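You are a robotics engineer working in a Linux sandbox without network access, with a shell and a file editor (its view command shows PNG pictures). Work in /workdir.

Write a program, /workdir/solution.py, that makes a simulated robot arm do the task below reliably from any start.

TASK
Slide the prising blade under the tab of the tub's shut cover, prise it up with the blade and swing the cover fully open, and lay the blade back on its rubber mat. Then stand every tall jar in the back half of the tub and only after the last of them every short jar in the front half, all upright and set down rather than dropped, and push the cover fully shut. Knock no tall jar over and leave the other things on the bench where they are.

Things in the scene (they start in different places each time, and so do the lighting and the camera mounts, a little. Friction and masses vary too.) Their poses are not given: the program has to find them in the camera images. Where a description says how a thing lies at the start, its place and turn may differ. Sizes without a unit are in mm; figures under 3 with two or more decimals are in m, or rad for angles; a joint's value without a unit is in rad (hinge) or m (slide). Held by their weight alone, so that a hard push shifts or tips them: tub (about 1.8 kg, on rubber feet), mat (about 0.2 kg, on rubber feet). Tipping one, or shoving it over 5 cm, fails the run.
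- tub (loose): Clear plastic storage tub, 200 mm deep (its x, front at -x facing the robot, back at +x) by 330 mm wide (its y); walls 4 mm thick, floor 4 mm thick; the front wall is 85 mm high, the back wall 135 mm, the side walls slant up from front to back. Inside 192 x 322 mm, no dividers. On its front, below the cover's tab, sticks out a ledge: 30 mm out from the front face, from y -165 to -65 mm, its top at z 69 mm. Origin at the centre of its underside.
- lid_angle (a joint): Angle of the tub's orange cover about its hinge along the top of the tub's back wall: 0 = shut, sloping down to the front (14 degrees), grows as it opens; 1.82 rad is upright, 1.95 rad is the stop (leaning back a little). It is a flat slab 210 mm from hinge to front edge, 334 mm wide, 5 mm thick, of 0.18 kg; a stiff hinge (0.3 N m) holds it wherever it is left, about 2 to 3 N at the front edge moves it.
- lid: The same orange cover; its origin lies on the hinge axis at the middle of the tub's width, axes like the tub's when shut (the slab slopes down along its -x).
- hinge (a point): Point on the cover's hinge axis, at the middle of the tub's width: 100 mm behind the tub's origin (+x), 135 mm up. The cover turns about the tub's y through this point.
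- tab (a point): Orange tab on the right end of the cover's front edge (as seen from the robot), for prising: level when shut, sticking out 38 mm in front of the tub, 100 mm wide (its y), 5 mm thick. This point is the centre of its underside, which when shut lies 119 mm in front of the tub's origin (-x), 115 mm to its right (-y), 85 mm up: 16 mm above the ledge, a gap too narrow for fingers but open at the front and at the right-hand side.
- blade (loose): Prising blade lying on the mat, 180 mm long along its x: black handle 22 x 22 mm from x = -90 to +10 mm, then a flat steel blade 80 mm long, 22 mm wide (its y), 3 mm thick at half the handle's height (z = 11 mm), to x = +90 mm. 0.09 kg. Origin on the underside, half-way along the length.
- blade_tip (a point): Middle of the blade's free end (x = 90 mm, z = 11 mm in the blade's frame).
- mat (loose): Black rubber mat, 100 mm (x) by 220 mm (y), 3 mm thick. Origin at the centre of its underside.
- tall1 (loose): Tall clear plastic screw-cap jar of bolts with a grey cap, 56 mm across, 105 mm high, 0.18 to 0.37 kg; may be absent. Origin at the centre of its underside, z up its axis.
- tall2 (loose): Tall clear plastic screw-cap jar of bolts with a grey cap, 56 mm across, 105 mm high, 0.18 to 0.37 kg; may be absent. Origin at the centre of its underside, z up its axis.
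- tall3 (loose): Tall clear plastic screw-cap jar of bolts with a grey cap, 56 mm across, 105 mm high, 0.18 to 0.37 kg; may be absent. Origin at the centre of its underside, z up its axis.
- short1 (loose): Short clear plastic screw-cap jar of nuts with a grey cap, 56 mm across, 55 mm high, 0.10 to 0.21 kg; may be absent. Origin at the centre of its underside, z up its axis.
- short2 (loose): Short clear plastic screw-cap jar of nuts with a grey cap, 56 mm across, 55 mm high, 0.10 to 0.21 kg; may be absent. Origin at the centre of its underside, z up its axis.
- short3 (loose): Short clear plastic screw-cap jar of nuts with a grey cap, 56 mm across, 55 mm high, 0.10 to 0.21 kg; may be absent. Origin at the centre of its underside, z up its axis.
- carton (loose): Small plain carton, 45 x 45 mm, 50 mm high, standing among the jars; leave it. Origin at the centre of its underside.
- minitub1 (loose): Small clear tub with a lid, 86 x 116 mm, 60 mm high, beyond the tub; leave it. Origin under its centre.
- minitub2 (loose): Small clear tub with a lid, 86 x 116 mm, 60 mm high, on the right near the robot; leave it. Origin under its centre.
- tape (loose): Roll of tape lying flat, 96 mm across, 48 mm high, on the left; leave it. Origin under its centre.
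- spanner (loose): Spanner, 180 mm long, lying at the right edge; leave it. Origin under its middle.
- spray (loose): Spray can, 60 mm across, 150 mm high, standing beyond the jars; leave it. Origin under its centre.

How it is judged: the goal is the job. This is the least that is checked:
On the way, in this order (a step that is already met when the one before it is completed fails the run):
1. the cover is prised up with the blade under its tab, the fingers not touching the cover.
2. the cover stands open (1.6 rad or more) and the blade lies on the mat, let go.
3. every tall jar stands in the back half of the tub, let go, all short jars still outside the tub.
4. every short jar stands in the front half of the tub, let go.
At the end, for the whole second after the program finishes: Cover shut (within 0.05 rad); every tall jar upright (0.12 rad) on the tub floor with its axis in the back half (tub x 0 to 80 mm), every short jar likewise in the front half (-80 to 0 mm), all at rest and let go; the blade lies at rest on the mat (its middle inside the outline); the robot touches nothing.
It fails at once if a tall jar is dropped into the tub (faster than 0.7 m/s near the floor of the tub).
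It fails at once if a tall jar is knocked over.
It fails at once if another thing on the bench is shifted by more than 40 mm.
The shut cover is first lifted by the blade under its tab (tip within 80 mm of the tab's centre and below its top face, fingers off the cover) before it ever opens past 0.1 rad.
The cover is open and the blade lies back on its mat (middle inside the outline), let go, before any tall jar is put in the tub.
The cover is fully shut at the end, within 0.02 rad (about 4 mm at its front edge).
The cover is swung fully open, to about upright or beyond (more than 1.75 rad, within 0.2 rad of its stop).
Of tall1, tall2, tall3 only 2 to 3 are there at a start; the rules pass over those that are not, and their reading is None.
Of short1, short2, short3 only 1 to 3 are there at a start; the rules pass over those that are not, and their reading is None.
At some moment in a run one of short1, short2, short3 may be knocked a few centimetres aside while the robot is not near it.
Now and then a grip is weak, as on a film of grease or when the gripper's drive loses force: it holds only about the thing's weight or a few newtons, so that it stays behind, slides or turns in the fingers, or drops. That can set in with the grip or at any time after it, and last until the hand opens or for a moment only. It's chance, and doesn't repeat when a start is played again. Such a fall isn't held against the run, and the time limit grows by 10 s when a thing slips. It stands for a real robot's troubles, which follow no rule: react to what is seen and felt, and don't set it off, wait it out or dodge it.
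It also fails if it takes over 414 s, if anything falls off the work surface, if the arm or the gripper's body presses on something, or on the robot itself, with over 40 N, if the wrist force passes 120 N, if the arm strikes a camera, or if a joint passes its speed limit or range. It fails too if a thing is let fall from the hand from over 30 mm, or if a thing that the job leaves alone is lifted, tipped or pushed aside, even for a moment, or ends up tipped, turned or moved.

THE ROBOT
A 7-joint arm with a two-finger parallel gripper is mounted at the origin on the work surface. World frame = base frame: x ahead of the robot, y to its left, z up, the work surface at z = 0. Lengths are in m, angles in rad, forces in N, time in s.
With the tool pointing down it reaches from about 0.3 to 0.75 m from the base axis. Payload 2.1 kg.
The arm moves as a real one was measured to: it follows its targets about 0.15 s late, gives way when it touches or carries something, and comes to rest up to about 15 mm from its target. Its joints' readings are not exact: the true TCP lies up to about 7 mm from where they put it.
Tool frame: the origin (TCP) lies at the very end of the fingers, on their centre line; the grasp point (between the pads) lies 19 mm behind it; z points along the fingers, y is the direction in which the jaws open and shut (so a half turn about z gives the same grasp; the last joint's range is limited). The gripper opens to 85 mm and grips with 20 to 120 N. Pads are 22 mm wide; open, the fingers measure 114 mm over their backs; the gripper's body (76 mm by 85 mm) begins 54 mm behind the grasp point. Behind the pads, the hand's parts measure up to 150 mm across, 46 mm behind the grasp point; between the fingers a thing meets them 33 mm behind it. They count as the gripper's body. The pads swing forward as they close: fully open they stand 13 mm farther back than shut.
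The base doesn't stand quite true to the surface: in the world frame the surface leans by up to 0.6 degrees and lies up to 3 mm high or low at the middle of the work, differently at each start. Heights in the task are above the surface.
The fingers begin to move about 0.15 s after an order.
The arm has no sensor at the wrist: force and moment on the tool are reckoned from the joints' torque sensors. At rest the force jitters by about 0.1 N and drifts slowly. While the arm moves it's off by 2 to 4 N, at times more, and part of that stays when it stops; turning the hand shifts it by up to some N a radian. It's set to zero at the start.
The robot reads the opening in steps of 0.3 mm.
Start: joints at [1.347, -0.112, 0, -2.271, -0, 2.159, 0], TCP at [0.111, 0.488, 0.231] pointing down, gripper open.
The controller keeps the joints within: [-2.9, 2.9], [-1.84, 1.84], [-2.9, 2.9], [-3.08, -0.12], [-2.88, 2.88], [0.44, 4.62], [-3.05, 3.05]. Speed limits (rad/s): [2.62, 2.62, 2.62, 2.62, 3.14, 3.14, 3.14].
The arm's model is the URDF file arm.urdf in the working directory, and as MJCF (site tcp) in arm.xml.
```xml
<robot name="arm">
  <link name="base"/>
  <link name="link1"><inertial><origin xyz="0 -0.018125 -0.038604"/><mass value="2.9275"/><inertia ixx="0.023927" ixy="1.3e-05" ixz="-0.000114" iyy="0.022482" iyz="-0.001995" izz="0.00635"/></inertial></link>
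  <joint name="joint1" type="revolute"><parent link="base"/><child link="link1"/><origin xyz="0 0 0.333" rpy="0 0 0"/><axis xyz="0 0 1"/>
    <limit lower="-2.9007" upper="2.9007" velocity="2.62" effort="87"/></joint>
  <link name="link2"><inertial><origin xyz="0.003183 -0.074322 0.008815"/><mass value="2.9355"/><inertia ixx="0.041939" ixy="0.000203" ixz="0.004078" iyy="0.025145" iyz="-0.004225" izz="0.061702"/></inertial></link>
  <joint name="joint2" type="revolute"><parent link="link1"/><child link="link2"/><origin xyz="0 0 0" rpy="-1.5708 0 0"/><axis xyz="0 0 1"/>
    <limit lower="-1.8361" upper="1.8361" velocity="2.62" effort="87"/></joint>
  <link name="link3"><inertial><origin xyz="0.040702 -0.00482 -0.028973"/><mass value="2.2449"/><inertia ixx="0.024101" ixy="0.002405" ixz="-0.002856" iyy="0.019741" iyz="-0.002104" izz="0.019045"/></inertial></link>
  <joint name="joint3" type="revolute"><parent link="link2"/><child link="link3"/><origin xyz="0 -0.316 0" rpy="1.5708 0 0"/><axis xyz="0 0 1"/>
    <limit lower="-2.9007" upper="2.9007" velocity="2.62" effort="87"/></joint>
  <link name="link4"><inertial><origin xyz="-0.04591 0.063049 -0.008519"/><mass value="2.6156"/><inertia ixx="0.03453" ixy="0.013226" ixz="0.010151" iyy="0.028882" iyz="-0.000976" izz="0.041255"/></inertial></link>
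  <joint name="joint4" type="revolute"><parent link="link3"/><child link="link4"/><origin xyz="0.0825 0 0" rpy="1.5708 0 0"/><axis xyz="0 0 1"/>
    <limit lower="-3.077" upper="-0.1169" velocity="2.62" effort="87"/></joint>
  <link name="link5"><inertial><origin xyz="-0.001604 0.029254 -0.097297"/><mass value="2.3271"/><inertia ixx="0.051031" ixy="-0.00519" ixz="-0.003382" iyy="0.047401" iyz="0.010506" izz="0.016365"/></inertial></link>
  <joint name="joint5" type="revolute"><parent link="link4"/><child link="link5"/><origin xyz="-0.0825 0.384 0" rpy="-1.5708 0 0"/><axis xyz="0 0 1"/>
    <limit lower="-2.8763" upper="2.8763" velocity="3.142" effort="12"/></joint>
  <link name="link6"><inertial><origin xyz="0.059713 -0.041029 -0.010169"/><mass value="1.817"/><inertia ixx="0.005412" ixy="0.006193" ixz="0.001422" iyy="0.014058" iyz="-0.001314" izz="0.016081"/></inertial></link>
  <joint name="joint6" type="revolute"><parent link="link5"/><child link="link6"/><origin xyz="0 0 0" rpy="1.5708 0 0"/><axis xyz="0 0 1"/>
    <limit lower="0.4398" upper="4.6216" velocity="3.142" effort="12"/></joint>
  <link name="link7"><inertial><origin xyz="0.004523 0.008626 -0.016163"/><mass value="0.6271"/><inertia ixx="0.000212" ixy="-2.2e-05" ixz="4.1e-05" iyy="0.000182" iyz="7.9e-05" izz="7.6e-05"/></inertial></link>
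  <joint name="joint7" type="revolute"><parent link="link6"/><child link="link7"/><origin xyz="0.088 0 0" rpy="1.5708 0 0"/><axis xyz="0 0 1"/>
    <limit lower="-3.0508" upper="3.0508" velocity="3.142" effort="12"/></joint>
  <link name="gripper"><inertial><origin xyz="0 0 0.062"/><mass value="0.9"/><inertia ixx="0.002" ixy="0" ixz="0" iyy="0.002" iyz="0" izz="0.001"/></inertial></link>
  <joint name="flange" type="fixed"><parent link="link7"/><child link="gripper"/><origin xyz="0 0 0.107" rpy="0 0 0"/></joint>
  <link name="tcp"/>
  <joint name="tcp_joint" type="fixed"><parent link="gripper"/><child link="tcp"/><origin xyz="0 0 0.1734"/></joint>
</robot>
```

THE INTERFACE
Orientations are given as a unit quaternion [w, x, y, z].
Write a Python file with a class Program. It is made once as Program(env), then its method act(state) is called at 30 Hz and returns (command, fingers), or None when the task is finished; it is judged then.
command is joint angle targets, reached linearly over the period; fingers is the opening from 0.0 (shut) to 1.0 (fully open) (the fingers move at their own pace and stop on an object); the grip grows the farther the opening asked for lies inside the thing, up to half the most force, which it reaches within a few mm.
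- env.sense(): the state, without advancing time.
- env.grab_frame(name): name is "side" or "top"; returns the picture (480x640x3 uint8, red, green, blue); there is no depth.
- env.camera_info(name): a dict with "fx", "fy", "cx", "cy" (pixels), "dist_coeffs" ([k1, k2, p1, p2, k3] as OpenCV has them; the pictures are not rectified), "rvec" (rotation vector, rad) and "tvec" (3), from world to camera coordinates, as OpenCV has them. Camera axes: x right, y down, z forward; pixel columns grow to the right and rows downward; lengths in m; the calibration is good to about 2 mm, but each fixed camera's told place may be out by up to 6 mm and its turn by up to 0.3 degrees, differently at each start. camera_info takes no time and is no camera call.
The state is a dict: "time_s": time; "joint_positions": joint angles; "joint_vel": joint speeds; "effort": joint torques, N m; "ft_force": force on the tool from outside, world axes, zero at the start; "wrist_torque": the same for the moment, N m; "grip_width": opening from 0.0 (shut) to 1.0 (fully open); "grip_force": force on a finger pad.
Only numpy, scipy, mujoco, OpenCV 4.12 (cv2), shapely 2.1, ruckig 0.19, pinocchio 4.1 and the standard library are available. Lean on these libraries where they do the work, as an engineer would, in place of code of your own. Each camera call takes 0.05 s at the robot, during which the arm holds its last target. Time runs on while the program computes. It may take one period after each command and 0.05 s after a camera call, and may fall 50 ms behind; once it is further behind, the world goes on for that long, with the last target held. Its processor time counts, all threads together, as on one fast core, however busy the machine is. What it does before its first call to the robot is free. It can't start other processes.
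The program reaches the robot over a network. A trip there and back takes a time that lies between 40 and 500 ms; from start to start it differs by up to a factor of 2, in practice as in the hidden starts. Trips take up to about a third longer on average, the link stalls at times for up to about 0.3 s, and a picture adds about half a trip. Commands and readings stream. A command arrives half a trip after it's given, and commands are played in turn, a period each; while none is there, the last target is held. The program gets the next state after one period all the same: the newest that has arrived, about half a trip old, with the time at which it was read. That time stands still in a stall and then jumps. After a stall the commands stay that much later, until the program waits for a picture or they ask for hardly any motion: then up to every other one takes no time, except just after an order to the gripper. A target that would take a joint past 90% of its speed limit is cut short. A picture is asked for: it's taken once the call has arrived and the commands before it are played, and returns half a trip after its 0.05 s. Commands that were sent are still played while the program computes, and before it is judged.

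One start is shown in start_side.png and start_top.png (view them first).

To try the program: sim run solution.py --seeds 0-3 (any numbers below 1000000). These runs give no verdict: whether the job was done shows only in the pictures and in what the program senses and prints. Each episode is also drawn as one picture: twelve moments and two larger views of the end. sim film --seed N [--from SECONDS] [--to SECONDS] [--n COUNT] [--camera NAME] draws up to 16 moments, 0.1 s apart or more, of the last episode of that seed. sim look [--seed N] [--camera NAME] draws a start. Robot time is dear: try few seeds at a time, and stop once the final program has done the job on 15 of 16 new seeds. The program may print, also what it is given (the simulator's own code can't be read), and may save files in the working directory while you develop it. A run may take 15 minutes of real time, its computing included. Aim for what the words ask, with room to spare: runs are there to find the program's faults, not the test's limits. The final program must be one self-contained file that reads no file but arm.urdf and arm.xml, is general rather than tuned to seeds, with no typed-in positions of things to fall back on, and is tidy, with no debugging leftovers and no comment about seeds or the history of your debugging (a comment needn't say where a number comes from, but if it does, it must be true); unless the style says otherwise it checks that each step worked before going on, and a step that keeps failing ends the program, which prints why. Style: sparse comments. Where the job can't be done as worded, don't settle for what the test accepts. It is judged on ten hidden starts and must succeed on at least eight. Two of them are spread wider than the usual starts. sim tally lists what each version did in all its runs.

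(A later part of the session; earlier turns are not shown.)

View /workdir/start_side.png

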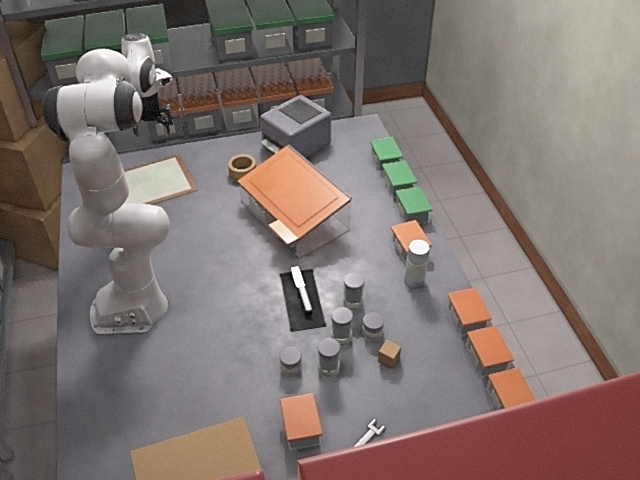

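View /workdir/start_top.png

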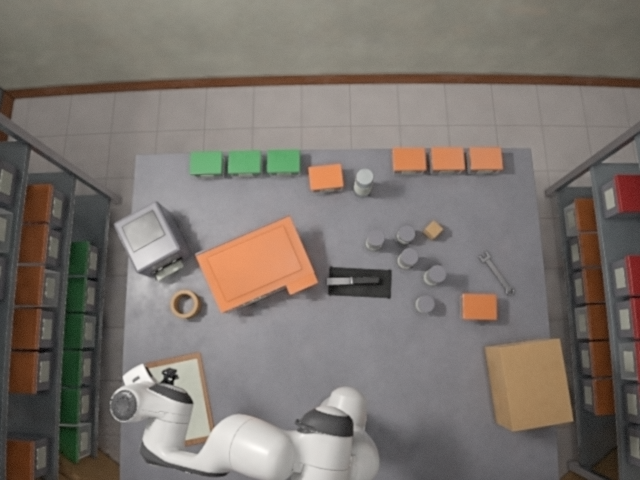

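```bash
cd /workdir; cat > dev/exp1.py <<'E'
import numpy as np, pickle, mujoco
from scipy.spatial.transform import Rotation as Rot, Slerp
DT=1/30
class Arm:
    def __init__(s):
        s.m=mujoco.MjModel.from_xml_path('arm.xml');s.d=mujoco.MjData(s.m)
    def fk(s,q):
        s.d.qpos[:]=q;mujoco.mj_kinematics(s.m,s.d)
        return s.d.site_xpos[0].copy(),s.d.site_xmat[0].reshape(3,3).copy()
    def ik(s,p,R,q):
        q=q.copy();J=np.zeros((6,7))
        for _ in range(30):
            a,b=s.fk(q);mujoco.mj_comPos(s.m,s.d);mujoco.mj_jacSite(s.m,s.d,J[:3],J[3:],0)
            e=np.r_[p-a,Rot.from_matrix(R@b.T).as_rotvec()]
            if abs(e).max()<1e-6:break
            k=[0,1,3,4,5,6];Jk=J[:,k]
            q[k]+=Jk.T@np.linalg.solve(Jk@Jk.T+1e-5*np.eye(6),e)
        return q
def down(yaw,tilt=0):
    return (Rot.from_euler('z',yaw)*Rot.from_euler('y',-tilt)*Rot.from_euler('x',np.pi)).as_matrix()
class Program:
    def __init__(s,env):
        s.env=env;s.a=Arm();s.g=s.run();s.log=[];s.ims=[];s.f=1.;s.q=None;s.tag=''
    def act(s,st):
        s.st=st
        if s.q is None:s.q=np.array(st['joint_positions'])
        try:next(s.g)
        except StopIteration:
            pickle.dump((s.log,s.ims,{n:s.env.camera_info(n) for n in('side','top')}),open('data/exp1.pkl','wb'));return None
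        s.log.append((st,s.q.copy(),s.f,s.tag))
        return s.q.copy(),s.f
    def wait(s,t):
        for _ in range(int(t*30)):yield
    def mv(s,p,R,T,stop=None):
        p0,R0=s.a.fk(s.q);sl=Slerp([0,1],Rot.from_matrix([R0,R]));n=int(T*30)
        for i in range(1,n+1):
            u=i/n
            if not stop:u=u**3*(10-15*u+6*u*u)
            s.q=s.a.ik(p0+(np.array(p)-p0)*u,sl(u).as_matrix(),s.q);yield
            if stop and stop():return
    def pic(s):
        s.ims.append((s.st,{n:s.env.grab_frame(n) for n in('side','top')}))
    def run(s):
        print(s.a.fk(s.q));s.pic()
        s.tag='a';yield from s.mv([.45,.1,.3],down(0),2.5);yield from s.wait(1.5);s.pic()
        s.f=0;yield from s.wait(1.2);s.pic()
        s.tag='b';yield from s.mv([.5,-.1,.25],down(1.57),2);yield from s.wait(1.5);s.pic()
        s.tag='c';yield from s.mv([.5,-.1,.25],down(0,.9),2);yield from s.wait(1.5);s.pic()
        s.f=1;yield from s.wait(1.2);s.pic();s.f=0
        s.tag='d';yield from s.mv([.33,.0,.2],down(0),2);yield from s.mv([.33,0,.04],down(0),1.5);yield from s.wait(1.5);s.pic()
        f0=s.st['ft_force'][2]
        s.tag='e';yield from s.mv([.33,0,-.03],down(0),70/12,lambda:s.st['ft_force'][2]-f0>10);yield from s.wait(1.5);s.pic()
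        s.tag='f';yield from s.mv([.33,0,.04],down(0),4,lambda:False);yield from s.wait(1)
        s.tag='g';yield from s.mv([.33,.04,.04],down(0),4,lambda:False);yield from s.wait(1)
        s.tag='h';yield from s.mv([.37,.04,.04],down(0),4,lambda:False);yield from s.wait(1)
        s.tag='i';yield from s.mv([.33,.0,.04],down(0),4,lambda:False);yield from s.wait(1)
E
sim run dev/exp1.py --seeds 2
cat > dev/p1.py <<'E'
import sys;sys.path.insert(0,'dev')
from exp1 import *
import cv2
np.set_printoptions(precision=1,suppress=True,linewidth=170)
log,ims,info=pickle.load(open('data/exp1.pkl','rb'));a=Arm()
for i,(st,q,f,t) in enumerate(log):
    if i%8==0:
        p=a.fk(st['joint_positions'])[0];c=a.fk(q)[0]
        print(t,i,'%.2f'%st['time_s'],c*1e3,(p-c)*1e3,'F',st['ft_force'],'dq',(st['joint_positions']-q)*1e3,'%.2f'%st['grip_width'])
T=[]
for st,im in ims:
    p=a.fk(st['joint_positions'])[0];r=[]
    for n in im:
        i=info[n];K=np.array([[i['fx'],0,i['cx']],[0,i['fy'],i['cy']],[0,0,1]])
        u=cv2.projectPoints(p[None],i['rvec'],i['tvec'],K,i['dist_coeffs'])[0].ravel()
        M=np.array([[3.5,0,200-3.5*u[0]],[0,3.5,280-3.5*u[1]]])
        w=cv2.warpAffine(im[n],M,(400,400),flags=cv2.INTER_CUBIC);cv2.circle(w,(200,280),2,(255,0,0),-1);r.append(w)
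    T.append(np.hstack(r))
cv2.imwrite('/tmp/T.png',np.vstack([np.hstack(T[i:i+2]) for i in range(0,8,2)])[...,::-1])
E
python dev/p1.py
```

View /tmp/T.png

```text
seed 2: ran (50.11 s)
  peaks (forces smoothed over 0.04 s; joint_speed as a share of its limit): {'wrist_N': 14.15, 'joint_speed': 0.88}
  printed:
    (array([0.1109401 , 0.48754794, 0.23023703]), array([[ 2.21869788e-01,  9.75076211e-01, -4.24076771e-04],
           [ 9.75074328e-01, -2.21870193e-01, -1.91641977e-03],
           [-1.96274532e-03,  1.16892752e-05, -9.99998074e-01]]))
seed 2 drawn, picture: /workdir/pics/film_21_2.png
1 run
a 0 0.00 [110.9 487.5 230.2] [-0.  0. -0.] F [0. 0. 0.] dq [ 0.  0.  0.  0.  0.  0. -0.] 1.00
a 8 0.78 [115.8 482.  231.2] [-4.8  5.5 -1. ] F [ 0.2 -0.1 -0. ] dq [12.  13.8 -0.1 12.8  0.   1.  -7.3] 1.00
a 16 1.06 [138.2 456.4 235.8] [-26.8  30.9  -6. ] F [-0.7 -0.2  1.1] dq [ 69.7  75.6  -0.5  66.8   0.1   7.9 -38.1] 1.00
a 24 1.32 [182.1 406.2 244.9] [-52.6  70.1 -16.9] F [-2.4  0.5 -0.3] dq [161.3 170.1  -5.5 133.2   0.1  30.4 -83.7] 1.00
a 32 1.58 [242.7 337.  257.3] [-71.8  99.7 -21.5] F [-2.3  0.6 -0.2] dq [263.1 194.2 -12.7 128.9   0.2  61.4 -95. ] 1.00
a 40 1.86 [310.  260.1 271.2] [-78.8 107.1 -21.2] F [-0.7  1.  -0.7] dq [329.3 117.3 -21.2  47.8   0.3  67.2 -81.7] 1.00
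a 48 2.11 [372.  189.1 284. ] [-78.3 103.1 -19.7] F [-2.4 -0.5 -1.3] dq [334.7   1.6 -26.3 -51.9   0.2  60.1 -83.8] 1.00
a 56 2.38 [418.4 136.1 293.5] [-60.8  74.5 -17.4] F [-1.9 -1.4 -0.4] dq [ 240.8  -86.8  -27.4 -127.7    0.1   65.5  -95.7] 1.00
a 64 2.65 [443.5 107.4 298.7] [-37.3  41.2  -8.3] F [-2.7 -0.6 -0.2] dq [ 137.1 -102.5  -27.4 -125.1    0.    63.7  -86. ] 1.00
a 72 2.90 [449.9 100.1 300. ] [-12.   14.   -5.4] F [-2.9  0.  -1.4] dq [ 60.9 -51.8 -27.3 -71.7   0.   56.2 -57.2] 1.00
a 80 3.19 [450. 100. 300.] [ 2.1  0.8 -3.7] F [-2.7 -1.5  0.1] dq [ 21.7 -13.1 -22.6 -28.8  -0.   43.5 -29.7] 1.00
a 88 3.44 [450. 100. 300.] [ 2.2  1.3 -3.4] F [-1.6 -2.   0.3] dq [ 19.6 -10.9 -19.1 -25.4  -0.   40.1 -21.1] 1.00
a 96 3.73 [450. 100. 300.] [ 2.1  1.2 -3.4] F [-1.5 -2.2  0.8] dq [ 19.2 -11.  -19.  -25.4   0.   39.9 -20.5] 1.00
a 104 3.98 [450. 100. 300.] [ 2.1  1.2 -3.4] F [-1.5 -2.2  0.8] dq [ 19.1 -10.9 -19.  -25.5   0.   40.  -20.6] 1.00
a 112 4.26 [450. 100. 300.] [ 2.1  1.2 -3.4] F [-1.4 -2.3  0.9] dq [ 19.2 -10.9 -19.  -25.4   0.   39.9 -20.5] 1.00
a 120 4.51 [450. 100. 300.] [ 2.1  1.2 -3.4] F [-1.3 -2.1  0.9] dq [ 19.2 -10.9 -19.  -25.4   0.   39.9 -20.6] 1.00
a 128 5.50 [450. 100. 300.] [ 2.1  1.2 -3.4] F [-1.2 -2.2  1. ] dq [ 19.2 -10.9 -19.  -25.4  -0.   40.  -20.6] 1.00
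a 136 5.73 [450. 100. 300.] [ 2.2  1.2 -3.4] F [-1.2 -2.1  1.2] dq [ 19.1 -10.9 -19.  -25.4   0.   39.9 -20.6] 0.68
a 144 6.03 [450. 100. 300.] [ 2.1  1.2 -3.4] F [-1.2 -2.   1.2] dq [ 19.2 -10.9 -19.  -25.4  -0.   39.9 -20.6] 0.13
a 152 6.30 [450. 100. 300.] [ 2.1  1.2 -3.4] F [-1.1 -2.2  1.1] dq [ 19.1 -10.9 -19.  -25.4  -0.   39.9 -20.6] 0.00
b 160 7.15 [450.3  99.  299.7] [ 1.9  2.2 -3.1] F [-1.3 -2.1  1.4] dq [ 21.4 -11.2 -19.  -25.    0.   39.3 -10.3] 0.00
b 168 7.42 [453.6  85.7 296.4] [-1.4 15.3  0.1] F [-1.3 -1.8  1.1] dq [ 50.6 -15.1 -19.  -20.3   0.   30.5 123.7] 0.00
b 176 7.67 [461.8  53.  288.2] [-8.2 41.5  7.7] F [-2.2 -0.4 -1.1] dq [108.8 -29.2 -19.  -14.1   0.    8.8 415.3] 0.00
b 184 7.93 [473.4   6.2 276.6] [-15.5  60.3  13.7] F [-2.4 -0.6  1.1] dq [148.8 -52.7 -19.  -19.1   0.  -21.8 648.6] 0.00
b 192 8.20 [485.5 -42.2 264.5] [-23.2  65.5  15.1] F [-0.9  0.8 -0.3] dq [154.8 -81.3 -19.  -41.7  -0.  -47.1 728.6] 0.00
b 200 8.48 [494.8 -79.3 255.2] [-21.1  49.7  11.2] F [-0.1 -0.7  0.8] dq [114.4 -84.  -19.  -58.2  -0.  -33.6 579.3] 0.00
b 208 8.75 [499.3 -97.4 250.7] [-15.5  27.7   4.9] F [ 0.7 -0.3 -1.2] dq [ 67.9 -56.1 -18.9 -46.4  -0.  -20.1 344.2] 0.00
b 216 9.01 [ 500. -100.  250.] [-9.7  7.3 -0.7] F [-0.7  0.4  0.6] dq [ 29.  -21.5 -19.  -22.8  -0.  -12.4 117.8] 0.00
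b 224 9.29 [ 500. -100.  250.] [-7.1  1.9 -2.4] F [-0.5 -0.3 -0.5] dq [ 19.3  -7.5 -18.9 -11.3  -0.  -11.8  28. ] 0.00
b 232 9.51 [ 500. -100.  250.] [-6.8  2.3 -2.2] F [-1.1 -0.4  0.3] dq [ 19.3  -7.5 -18.  -10.8   0.  -11.9  20.9] 0.00
b 240 9.81 [ 500. -100.  250.] [-6.8  2.3 -2.2] F [-1.3 -0.2  0.3] dq [ 19.3  -7.5 -18.  -10.8  -0.  -11.8  19.8] 0.00
b 248 10.04 [ 500. -100.  250.] [-6.8  2.3 -2.2] F [-1.4 -0.3  0.4] dq [ 19.3  -7.5 -18.  -10.8  -0.  -11.9  19.8] 0.00
b 256 10.36 [ 500. -100.  250.] [-6.8  2.3 -2.2] F [-1.1 -0.5  0.2] dq [ 19.3  -7.5 -18.  -10.8  -0.  -11.8  19.8] 0.00
c 264 11.18 [ 500. -100.  250.] [-6.8  2.3 -2.2] F [-1.2 -0.5  0.3] dq [ 20.3  -6.4 -18.   -9.2  -2.6 -13.8  18.2] 0.00
c 272 11.44 [ 500. -100.  250.] [-6.8  2.2 -2.2] F [-1.2 -0.7  0.2] dq [ 39.9  16.6 -18.   24.9 -56.4 -55.7 -13.7] 0.00
c 280 11.72 [ 500. -100.  250.] [-5.2 -0.5 -1.5] F [ 0.2  0.3 -0.1] dq [  75.9   82.2  -18.   129.4 -204.4 -175.   -92.7] 0.00
c 288 12.00 [ 500. -100.  250.] [ 1.2 -3.4 -5.5] F [ 0.9 -0.6  1.1] dq [  59.3  164.6  -18.   257.8 -365.  -314.3 -150.9] 0.00
c 296 12.25 [ 500. -100.  250.] [ 3.1 -2.2 -6.8] F [ 0.3 -0.6  0.7] dq [ -41.   166.8  -18.   286.4 -577.9 -421.7  -91.3] 0.00
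c 304 12.53 [ 500. -100.  250.] [ 3.  -0.2 -7.6] F [-0.1 -2.7  0.6] dq [-156.4   67.4  -10.6  117.5 -837.9 -375.4  196.8] 0.00
c 312 12.78 [ 500. -100.  250.] [ 2.2  3.4 -6.1] F [-1.  -1.  -0.1] dq [ -86.6   -9.7    0.2  -54.4 -873.8 -185.8  497.1] 0.00
c 320 13.05 [ 500. -100.  250.] [-5.5  3.9 -7.8] F [-0.4 -1.4 -1.5] dq [  -3.2  -18.     2.   -59.2 -336.7  -45.4  237.8] 0.00
c 328 13.32 [ 500. -100.  250.] [-3.3  5.1 -1.3] F [-3.1 -1.6 -1.7] dq [ -2.  -17.7   2.  -26.9 -53.6 -27.2  45.1] 0.00
c 336 13.57 [ 500. -100.  250.] [-2.5  5.3 -1.1] F [-4.3 -2.6 -1.6] dq [ -2.  -14.8   2.  -22.  -31.1 -25.4  35.6] 0.00
c 344 13.87 [ 500. -100.  250.] [-2.4  5.2 -1.4] F [-3.  -2.4 -1.8] dq [ -2.  -13.6   2.  -21.2 -30.3 -25.   35.7] 0.00
c 352 14.10 [ 500. -100.  250.] [-2.4  5.1 -1.4] F [-3.  -2.4 -1.8] dq [ -2.  -13.6   1.9 -21.2 -30.2 -25.   35.7] 0.00
c 360 14.38 [ 500. -100.  250.] [-2.4  5.2 -1.4] F [-3.  -2.4 -1.7] dq [ -2.1 -13.6   2.  -21.2 -30.2 -25.   35.7] 0.00
c 368 15.24 [ 500. -100.  250.] [-2.4  5.2 -1.4] F [-3.1 -2.3 -1.8] dq [ -2.  -13.6   2.  -21.2 -30.2 -25.   35.7] 0.00
c 376 15.51 [ 500. -100.  250.] [-2.4  5.2 -1.4] F [-3.1 -2.1 -1.7] dq [ -2.1 -13.6   2.  -21.2 -30.3 -25.   35.6] 0.01
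c 384 15.80 [ 500. -100.  250.] [-2.4  5.2 -1.4] F [-3.1 -2.1 -1.6] dq [ -2.  -13.6   2.  -21.2 -30.2 -25.   35.6] 0.51
c 392 16.07 [ 500. -100.  250.] [-2.4  5.2 -1.4] F [-3.1 -2.1 -1.6] dq [ -2.  -13.6   2.  -21.2 -30.2 -25.   35.7] 0.95
c 400 16.32 [ 500. -100.  250.] [-2.4  5.1 -1.4] F [-3.1 -2.1 -1.7] dq [ -2.1 -13.6   1.9 -21.2 -30.2 -25.   35.6] 1.00
d 408 17.19 [497.8 -98.7 249.3] [-0.1  3.8 -0.7] F [-3.  -2.2 -1.8] dq [-12.8  -9.    2.  -14.6   5.9 -37.6  -6.9] 1.00
d 416 17.48 [482.4 -89.6 244.8] [14.9 -5.6  3.7] F [-2.5 -2.1 -2.5] dq [ -87.    34.9    2.    69.3  387.5 -105.4 -436.1] 0.75
d 424 17.74 [450.9 -71.1 235.5] [ 43.2 -26.5  11.6] F [-1.7 -1.3 -0.6] dq [   19.5   190.7     2.    288.2  1500.2    41.8 -1481.4] 0.27
d 432 18.01 [409.7 -46.9 223.4] [ 74.5 -44.   14.7] F [-0.6 -3.3 -0.1] dq [  106.3   268.7     1.8   171.4  1288.3   420.5 -1238.2] 0.00
d 440 18.27 [370.  -23.5 211.8] [100.5 -42.6  27.8] F [-0.6 -4.2  0.5] dq [   6.5  187.3   -0.4    2.3  673.9  601.1 -679.4] 0.00
d 448 18.52 [342.2  -7.2 203.6] [ 60.7 -17.8  12.8] F [-0.1 -0.8 -1.3] dq [ -62.6   17.     4.5  -61.9  116.9  349.5 -175.8] 0.00
d 456 18.82 [330.9  -0.5 200.3] [ 22.2 -11.6   3.8] F [-0.6 -1.5  1. ] dq [-46.6 -49.2   4.9 -66.2  29.3 163.5 -77.3] 0.00
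d 464 18.97 [330.   -0.  199.6] [11.1 -4.2  1.4] F [-1.6 -1.1 -0.2] dq [-25.1 -41.2   4.9 -48.   22.3  95.9 -50.5] 0.00
d 472 19.34 [330.   -0.  184.4] [ 2.5  0.6 12.4] F [-0.5 -1.9  0.7] dq [-10.7 -41.1   4.9  -0.4  19.5 -11.4 -32.7] 0.00
d 480 19.61 [330.  -0. 143.] [ 2.   0.6 52.9] F [-1.6 -1.7  1.4] dq [ -10.7 -134.2    4.9   54.1   19.4 -163.3  -32.3] 0.00
d 488 19.88 [330.   -0.   90.8] [-4.3  0.5 87.9] F [-2.1 -1.5  2. ] dq [ -10.7 -261.5    4.9   79.8   19.1 -347.7  -32. ] 0.00
d 496 20.15 [330.   -0.   52.2] [-7.  -0.3 78.2] F [-2.3 -2.2  1.3] dq [ -10.7 -298.6    4.9   25.2   19.1 -332.9  -31.9] 0.00
d 504 20.41 [330.    0.   40.1] [-7.1 -1.1 42.2] F [-2.7 -2.3  0.5] dq [ -10.4 -187.8    4.9   -9.2   19.1 -187.5  -31.9] 0.00
d 512 20.67 [330.   0.  40.] [-7.  -1.4  7.8] F [-1.6 -1.4  1.3] dq [ -9.6 -46.4   4.9 -10.6  19.1 -49.5 -32. ] 0.00
d 520 20.92 [330.   0.  40.] [-5.6 -1.4 -1.6] F [-2.9 -1.6  0.9] dq [ -9.1  -2.4   4.9  -4.4  19.1 -12.8 -32. ] 0.00
d 528 21.22 [330.   0.  40.] [-4.2 -1.3 -1. ] F [-3.2 -0.4 -0.1] dq [ -9.   -2.3   4.9  -2.1  19.  -12.8 -31.9] 0.00
d 536 21.48 [330.   0.  40.] [-4.2 -1.3 -1. ] F [-3.2 -0.5 -0.2] dq [ -9.   -2.3   4.9  -2.1  19.  -12.8 -31.9] 0.00
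d 544 21.74 [330.   0.  40.] [-4.2 -1.3 -1. ] F [-3.1 -0.6 -0.2] dq [ -8.9  -2.3   4.9  -2.1  19.  -12.8 -32. ] 0.00
e 552 21.98 [330.    0.   39.6] [-4.2 -1.3 -0.5] F [-3.  -0.7 -0.2] dq [ -9.   -4.1   4.9  -2.2  19.  -14.5 -32. ] 0.00
e 560 22.90 [330.    0.   36.4] [-4.2 -1.3  2.6] F [-3.1 -0.8 -0.1] dq [ -9.  -17.7   4.9  -2.8  19.  -27.6 -31.9] 0.00
e 568 23.16 [330.    0.   33.2] [-4.3 -1.3  5.6] F [-3.1 -1.1  0.5] dq [ -8.9 -30.4   4.9  -3.5  19.  -39.6 -31.9] 0.00
e 576 23.43 [330.   0.  30.] [-4.5 -1.4  5.8] F [-3.3 -1.3  1.7] dq [ -8.9 -32.3   4.9  -4.4  19.  -40.9 -31.9] 0.00
e 584 23.69 [330.    0.   26.8] [-4.8 -1.4  5.6] F [-3.  -1.6  1.9] dq [ -9.  -32.    4.9  -5.3  19.  -39.6 -31.9] 0.00
e 592 23.96 [330.    0.   23.6] [-4.9 -1.5  5.8] F [-2.3 -1.2  3. ] dq [ -8.9 -33.4   4.9  -6.5  18.9 -39.5 -32. ] 0.00
e 600 24.22 [330.    0.   20.4] [-5.1 -1.5  6.1] F [-1.1 -1.1  3.1] dq [ -8.9 -35.4   4.9  -7.7  18.9 -40.  -31.9] 0.00
e 608 24.50 [330.    0.   17.2] [-5.4 -1.6  6. ] F [-1.5 -1.9  2. ] dq [ -8.9 -35.6   4.9  -9.   18.8 -38.4 -32. ] 0.00
e 616 24.77 [330.   0.  14.] [-5.5 -1.6  6. ] F [-2.4 -2.2  2.2] dq [ -8.8 -36.3   4.9  -9.9  18.7 -38.1 -31.9] 0.00
e 624 25.02 [330.    0.   10.8] [-5.5 -1.6  6.3] F [-1.8 -2.7  2.1] dq [ -8.8 -37.3   4.9 -10.   18.7 -39.  -32. ] 0.00
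e 632 25.30 [330.    0.    7.6] [-5.4 -1.7  6.1] F [-1.9 -1.6 -0. ] dq [ -8.8 -36.4   4.9 -10.   18.7 -38.4 -31.9] 0.00
e 640 25.54 [330.    0.    4.4] [-5.2 -1.7  7.3] F [-2.9 -2.2  1.9] dq [ -8.7 -41.4   4.9 -10.2  18.7 -43.4 -31.9] 0.00
e 648 25.83 [330.    0.    1.2] [-5.4 -1.7  7.3] F [-1.9 -2.   1.7] dq [ -8.7 -41.4   4.9 -11.   18.6 -42.5 -32. ] 0.00
e 656 26.09 [330.   0.  -2.] [-5.3 -1.8  7.3] F [-1.  -2.2  1.9] dq [ -8.7 -41.3   4.9 -10.9  18.6 -42.7 -32. ] 0.00
e 664 26.35 [330.    0.   -5.2] [-5.3 -1.8  7.4] F [-2.4 -2.6  1.1] dq [ -8.7 -41.8   4.9 -11.1  18.5 -43.1 -32. ] 0.00
e 672 26.60 [330.    0.   -7.6] [-5.1 -1.8  7.3] F [-8.9 -4.  11.8] dq [ -8.6 -41.    4.9 -11.   18.5 -42.1 -32. ] 0.00
e 680 26.90 [330.    0.   -7.6] [-5.1 -1.8  7.3] F [-9.  -4.4 12.7] dq [ -8.6 -41.    4.9 -11.   18.5 -42.1 -32. ] 0.00
e 688 27.13 [330.    0.   -7.6] [-5.1 -1.8  7.3] F [-9.1 -4.4 13.6] dq [ -8.6 -40.9   4.9 -10.9  18.4 -42.1 -32. ] 0.00
e 696 27.43 [330.    0.   -7.6] [-5.1 -1.8  7.3] F [-9.1 -4.4 13.5] dq [ -8.6 -41.    4.9 -11.   18.5 -42.1 -32. ] 0.00
e 704 27.68 [330.    0.   -7.6] [-5.1 -1.8  7.3] F [-9.  -4.3 13.6] dq [ -8.6 -41.    4.9 -11.   18.4 -42.1 -32. ] 0.00
e 712 27.96 [330.    0.   -7.6] [-5.1 -1.8  7.3] F [-9.1 -4.4 13.5] dq [ -8.6 -40.9   4.9 -11.   18.4 -42.1 -32. ] 0.00
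f 720 28.77 [330.    0.   -5.6] [-5.2 -1.8  5.3] F [-9.1 -4.4 13.5] dq [ -8.6 -31.9   4.9  -9.5  18.4 -34.5 -32. ] 0.00
f 728 29.03 [330.    0.   -2.4] [-5.1 -1.8  2.1] F [-9.1 -4.4 13.4] dq [ -8.6 -17.5   4.9  -7.3  18.5 -22.3 -32. ] 0.00
f 736 29.30 [330.    0.    0.7] [-5.1 -1.8 -1. ] F [-9.1 -4.6 13.6] dq [ -8.6  -3.1   4.9  -5.2  18.4 -10.  -32. ] 0.00
f 744 29.57 [330.    0.    3.9] [-5.1 -1.8 -4.2] F [-8.5 -4.4  9.3] dq [ -8.6  11.    4.9  -3.2  18.4   2.3 -32. ] 0.00
f 752 29.83 [330.    0.    7.1] [-5.  -1.8 -7.2] F [-7.8 -4.5  5.1] dq [ -8.6  25.    4.9  -1.4  18.4  14.7 -32. ] 0.00
f 760 30.10 [330.    0.   10.2] [-1.1 -1.8 -8.7] F [-3.6 -3.  -0.7] dq [ -8.4  38.    4.9   5.8  18.4  27.2 -32. ] 0.00
f 768 30.38 [330.    0.   13.4] [ 1.5 -1.7 -9.4] F [-3.6 -2.  -0.7] dq [ -8.3  44.5   4.9   7.5  18.3  39.8 -32. ] 0.00
f 776 30.63 [330.    0.   16.6] [ 4.2 -1.7 -9.8] F [-4.2 -2.4 -1.3] dq [ -8.2  50.4   4.8   9.   18.4  52.5 -32. ] 0.00
f 784 30.90 [330.    0.   19.8] [  5.2  -1.7 -10.2] F [-3.  -2.4 -1.4] dq [ -8.1  53.9   4.9  10.3  18.4  56.6 -32. ] 0.00
f 792 31.12 [330.    0.   22.9] [  5.4  -1.7 -12.3] F [-2.7 -2.7 -2. ] dq [ -8.1  63.2   4.9  11.6  18.4  64.5 -32. ] 0.00
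f 800 31.43 [330.    0.   26.1] [  5.6  -1.6 -12.8] F [-2.1 -1.4 -1.7] dq [ -8.1  66.3   4.9  12.7  18.4  65.7 -31.9] 0.00
f 808 31.69 [330.    0.   29.3] [  5.8  -1.6 -12.5] F [-2.5 -1.3 -1.8] dq [ -8.1  64.9   4.9  12.5  18.4  64.5 -32. ] 0.00
f 816 31.98 [330.    0.   32.5] [  5.8  -1.5 -12.2] F [-2.6 -1.1 -2.6] dq [ -8.1  63.7   4.9  11.9  18.4  63.8 -32. ] 0.00
f 824 32.20 [330.    0.   35.6] [  5.8  -1.5 -12.7] F [-2.7 -1.2 -2.5] dq [ -8.1  65.7   4.9  11.7  18.3  65.7 -31.9] 0.00
f 832 32.48 [330.    0.   38.8] [  5.8  -1.4 -12.6] F [-3.8 -1.9 -1.9] dq [ -8.1  64.9   4.9  11.3  18.4  65.3 -32. ] 0.00
f 840 32.77 [330.   0.  40.] [  5.8  -1.4 -10.2] F [-3.2 -2.1 -1.6] dq [ -8.1  54.4   4.9  10.4  18.4  55.4 -31.9] 0.00
f 848 33.02 [330.   0.  40.] [ 5.8 -1.3 -7.2] F [-2.7 -1.6 -1.2] dq [ -8.1  41.5   4.9   9.8  18.4  43.1 -32. ] 0.00
f 856 33.30 [330.   0.  40.] [ 5.6 -1.3 -4.7] F [-3.2 -2.4 -1.3] dq [ -8.1  30.3   4.9   8.2  18.4  34.  -32. ] 0.00
f 864 33.54 [330.   0.  40.] [ 5.2 -1.3 -4.7] F [-3.1 -2.  -1.8] dq [ -8.1  29.5   4.9   7.2  18.4  33.9 -31.9] 0.00
g 872 33.84 [330.    2.3  40. ] [ 5.2 -3.6 -4.7] F [-3.2 -2.2 -1.6] dq [-15.2  29.5   4.9   7.2  18.4  33.9 -39.1] 0.00
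g 880 34.09 [330.   5.  40.] [ 5.2 -5.3 -4.7] F [-1.9 -2.4 -1.4] dq [-20.2  29.4   4.9   7.1  18.4  33.9 -45.2] 0.00
g 888 34.36 [330.    7.7  40. ] [ 5.2 -5.  -4.7] F [-2.3 -3.2 -1.3] dq [-19.6  29.3   4.9   7.   18.4  33.9 -45. ] 0.00
g 896 34.62 [330.   10.3  40. ] [ 5.2 -5.1 -4.7] F [-2.4 -3.2 -1.2] dq [-20.   29.1   4.9   6.7  18.4  34.  -45.4] 0.00
g 904 34.90 [330.  13.  40.] [ 5.1 -5.6 -4.7] F [-2.8 -4.3 -1.6] dq [-21.7  28.9   4.9   6.4  18.4  34.  -47. ] 0.00
g 912 35.16 [330.   15.7  40. ] [ 5.1 -5.6 -4.7] F [-3.1 -4.  -1.3] dq [-21.7  28.6   4.9   6.1  18.3  34.1 -47.1] 0.00
g 920 35.44 [330.   18.3  40. ] [ 5.  -5.4 -4.7] F [-2.  -4.4 -0.7] dq [-21.2  28.2   4.9   5.7  18.4  34.2 -46.6] 0.00
g 928 35.68 [330.  21.  40.] [ 4.9 -5.6 -4.7] F [-0.3 -3.8 -0.8] dq [-21.9  27.8   4.9   5.2  18.4  34.2 -47.4] 0.00
g 936 35.97 [330.   23.7  40. ] [ 4.7 -5.4 -4.7] F [-0.6 -3.6 -0.9] dq [-21.4  27.3   4.9   4.6  18.3  34.3 -46.8] 0.00
g 944 36.24 [330.   26.3  40. ] [ 4.5 -5.3 -4.7] F [-2.3 -2.9 -0.5] dq [-21.1  26.8   4.9   3.9  18.4  34.4 -46.6] 0.00
g 952 36.51 [330.  29.  40.] [ 4.4 -5.3 -4.7] F [-3.5 -3.4 -0. ] dq [-21.1  26.3   4.9   3.3  18.4  34.6 -46.6] 0.00
g 960 36.76 [330.   31.7  40. ] [ 4.2 -5.4 -4.7] F [-2.3 -3.5 -0.2] dq [-21.5  25.6   4.9   2.6  18.4  34.7 -47. ] 0.00
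g 968 37.04 [330.   34.3  40. ] [ 4.  -5.2 -4.7] F [-1.8 -3.7  0.2] dq [-21.   25.    4.9   1.8  18.4  34.8 -46.5] 0.00
g 976 37.29 [330.  37.  40.] [ 3.7 -5.4 -4.7] F [-1.5 -2.3  0.3] dq [-21.5  24.3   4.9   0.9  18.4  34.9 -47. ] 0.00
g 984 37.52 [330.   39.7  40. ] [ 3.5 -5.7 -4.7] F [-2.  -2.7  0.5] dq [-22.4  23.5   4.9  -0.1  18.4  35.1 -48. ] 0.00
g 992 37.82 [330.  40.  40.] [ 3.2 -3.1 -4.7] F [-1.  -3.5  1. ] dq [-14.7  23.3   4.8  -0.2  18.3  35.2 -40.2] 0.00
g 1000 38.08 [330.  40.  40.] [ 3.  -1.4 -4.7] F [-1.2 -3.8  0.6] dq [ -9.5  23.3   4.9  -0.2  18.4  35.1 -34.9] 0.00
g 1008 38.38 [330.  40.  40.] [ 2.9 -0.9 -4.7] F [-1.6 -3.9  0.1] dq [ -8.   23.4   4.9  -0.2  18.4  35.1 -33.4] 0.00
h 1016 38.62 [330.3  40.   40. ] [ 2.6 -0.9 -4.7] F [-1.5 -4.1  0.1] dq [ -7.9  22.5   4.9  -1.2  18.4  35.3 -33.3] 0.00
h 1024 38.90 [333.  40.  40.] [-0.1 -0.9 -4.7] F [-1.6 -3.8  0.2] dq [ -6.9  15.8   4.9  -9.3  18.3  36.7 -32.3] 0.00
h 1032 39.16 [335.7  40.   40. ] [-2.5 -0.9 -4.6] F [-2.  -3.6 -0.1] dq [ -6.    9.2   4.9 -17.1  18.3  38.2 -31.4] 0.00
h 1040 39.44 [338.3  40.   40. ] [-2.2 -0.5 -3.2] F [-3.1 -4.1 -0.8] dq [ -5.1   2.6   4.9 -20.4  18.4  39.8 -30.5] 0.00
h 1048 39.70 [341.  40.  40.] [-2.3 -0.2 -2. ] F [-3.6 -3.5 -1.1] dq [ -4.2  -4.    4.9 -24.4  18.4  41.3 -29.5] 0.00
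h 1056 39.97 [343.7  40.   40. ] [-2.7  0.1 -0.8] F [-4.8 -2.2 -1.7] dq [ -3.3 -10.5   4.9 -27.5  18.3  40.  -28.7] 0.00
h 1064 40.24 [346.3  40.   40. ] [-3.   0.3  0.3] F [-3.9 -3.2 -0.8] dq [ -2.4 -16.1   4.9 -29.9  18.4  38.2 -27.8] 0.00
h 1072 40.49 [349.  40.  40.] [-3.3  0.7  0.4] F [-4.2 -2.6 -1.4] dq [ -1.5 -17.1   4.9 -30.8  18.4  38.6 -26.9] 0.00
h 1080 40.77 [351.7  40.   40. ] [-3.2  1.   0.2] F [-5.  -1.6 -1. ] dq [ -0.6 -16.1   4.8 -30.4  18.3  38.9 -26.1] 0.00
h 1088 41.04 [354.3  40.   40. ] [-3.2  1.4  0.2] F [-3.8 -1.7 -1.2] dq [  0.2 -15.8   4.9 -30.1  18.3  38.9 -25.2] 0.00
h 1096 41.31 [357.  40.  40.] [-3.2  1.7  0.2] F [-3.7 -1.8 -0.7] dq [  1.  -15.7   4.9 -30.2  18.3  39.  -24.3] 0.00
h 1104 41.57 [359.7  40.   40. ] [-3.4  2.   0.2] F [-3.5 -2.3 -1.3] dq [  1.9 -15.8   4.8 -30.5  18.4  39.3 -23.5] 0.00
h 1112 41.83 [362.3  40.   40. ] [-3.4  2.1  0.2] F [-4.5 -2.5 -1.1] dq [  2.7 -15.7   4.3 -30.5  18.4  39.4 -22.7] 0.00
h 1120 42.11 [365.  40.  40.] [-3.3  2.3  0.2] F [-4.9 -1.2 -0.4] dq [  3.5 -15.4   3.7 -30.3  18.3  39.4 -21.9] 0.00
h 1128 42.36 [367.7  40.   40. ] [-3.5  2.4  0.2] F [-4.4 -1.9  0.8] dq [  4.3 -15.7   3.2 -30.8  18.3  39.7 -21.2] 0.00
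h 1136 42.63 [370.  40.  40.] [-3.1  2.5  0.2] F [-3.3 -2.3  1.4] dq [  4.9 -14.7   2.7 -29.6  18.3  39.5 -20.5] 0.00
h 1144 42.91 [370.  40.  40.] [-0.4  2.7  0.1] F [-4.8 -2.5  1. ] dq [  4.9  -8.3   2.1 -21.2  18.4  37.4 -20.5] 0.00
h 1152 43.17 [370.  40.  40.] [ 0.4  2.7 -0.3] F [-4.9 -2.6  0.3] dq [  4.9  -4.6   1.9 -17.7  18.3  36.6 -20.5] 0.00
h 1160 43.42 [370.  40.  40.] [ 0.4  2.7 -0.3] F [-4.6 -2.7 -0. ] dq [  4.9  -4.5   1.9 -17.7  18.4  36.6 -20.4] 0.00
i 1168 43.70 [369.  39.  40.] [ 1.4  3.7 -0.3] F [-4.8 -2.8  0.2] dq [  7.4  -1.9   1.9 -14.3  18.4  35.7 -18.1] 0.00
i 1176 43.80 [366.3  36.3  40. ] [ 4.1  6.3 -0.3] F [-4.7 -2.6  0.2] dq [ 13.8   4.8   1.9  -5.2  18.3  33.5 -11.6] 0.00
i 1184 44.23 [363.7  33.7  40. ] [ 6.4  8.2 -0.4] F [-3.8 -2.2 -0.7] dq [20.  11.6  0.1  3.8 18.4 29.8 -5.1] 0.00
i 1192 44.50 [361.  31.  40.] [ 8.5  8.6 -0.7] F [-3.4 -2.1  0.4] dq [21.  18.5 -0.2 12.7 18.4 24.7  1.6] 0.00
i 1200 44.76 [358.3  28.3  40. ] [ 9.1  8.9 -1.9] F [-2.1 -0.5  0.4] dq [21.9 25.3 -0.2 18.  17.9 22.2  8.3] 0.00
i 1208 45.04 [355.7  25.7  40. ] [ 8.9  8.8 -3.3] F [-2.2 -0.3  1.1] dq [22.1 32.  -0.1 21.8 16.3 20.2 15.2] 0.00
i 1216 45.29 [353.  23.  40.] [ 9.1  9.  -4.6] F [-1.7 -0.4  0.6] dq [23.1 38.9 -0.1 26.2 14.8 18.2 22.2] 0.00
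i 1224 45.49 [350.3  20.3  40. ] [ 9.7  9.8 -5.4] F [-1.4 -0.4 -0.3] dq [25.4 44.7 -0.1 31.  13.5 16.3 29.3] 0.00
i 1232 45.83 [347.7  17.7  40. ] [ 8.8  9.  -5.3] F [-0.4 -0.4 -0.6] dq [23.8 42.7 -0.1 29.1 12.7 14.4 31.3] 0.00
i 1240 46.10 [345.  15.  40.] [ 8.6  8.9 -5.2] F [-0.  -0.8 -0.7] dq [24.1 42.2 -0.2 29.1 12.8 12.7 31.6] 0.00
i 1248 46.38 [342.3  12.3  40. ] [ 8.2  8.8 -5.1] F [-0.4  0.1 -0.4] dq [24.2 41.9 -0.1 29.1 12.7 11.  31.7] 0.00
i 1256 46.62 [339.7   9.7  40. ] [ 8.3  9.  -5.1] F [-0.9  0.  -1.5] dq [25.2 42.4 -0.2 30.  12.7  9.3 32.7] 0.00
i 1264 46.90 [337.   7.  40.] [ 7.9  8.8 -5. ] F [ 0.  -0.6 -0.3] dq [25.  41.8 -0.1 29.7 12.7  7.8 32.5] 0.00
i 1272 47.17 [334.3   4.3  40. ] [ 7.6  8.7 -4.9] F [-2.  -1.2 -1.6] dq [25.1 41.4 -0.2 29.6 12.8  6.3 32.5] 0.00
i 1280 47.42 [331.7   1.7  40. ] [ 7.7  9.  -4.9] F [-0.7 -1.7  0.3] dq [26.1 41.9 -0.1 30.5 12.7  4.9 33.6] 0.00
i 1288 47.71 [330.   0.  40.] [ 6.2  7.7 -4.8] F [-0.8 -1.4 -0. ] dq [22.7 38.5 -0.1 26.8 12.7  4.  30.1] 0.00
i 1296 47.97 [330.   0.  40.] [ 3.5  5.1 -4.7] F [ 0.4  0.1 -0.2] dq [15.1 31.9 -0.1 19.1 12.7  4.  22.4] 0.00
i 1304 48.23 [330.   0.  40.] [ 1.8  3.5 -4.4] F [-0.  -0.4 -0.5] dq [10.3 26.2 -0.2 13.7 12.7  4.  17.7] 0.00
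i 1312 48.51 [330.   0.  40.] [ 1.9  3.5 -4.2] F [ 0.1 -0.6 -0.6] dq [10.4 25.5 -0.1 13.5 12.6  4.  17.7] 0.00
```

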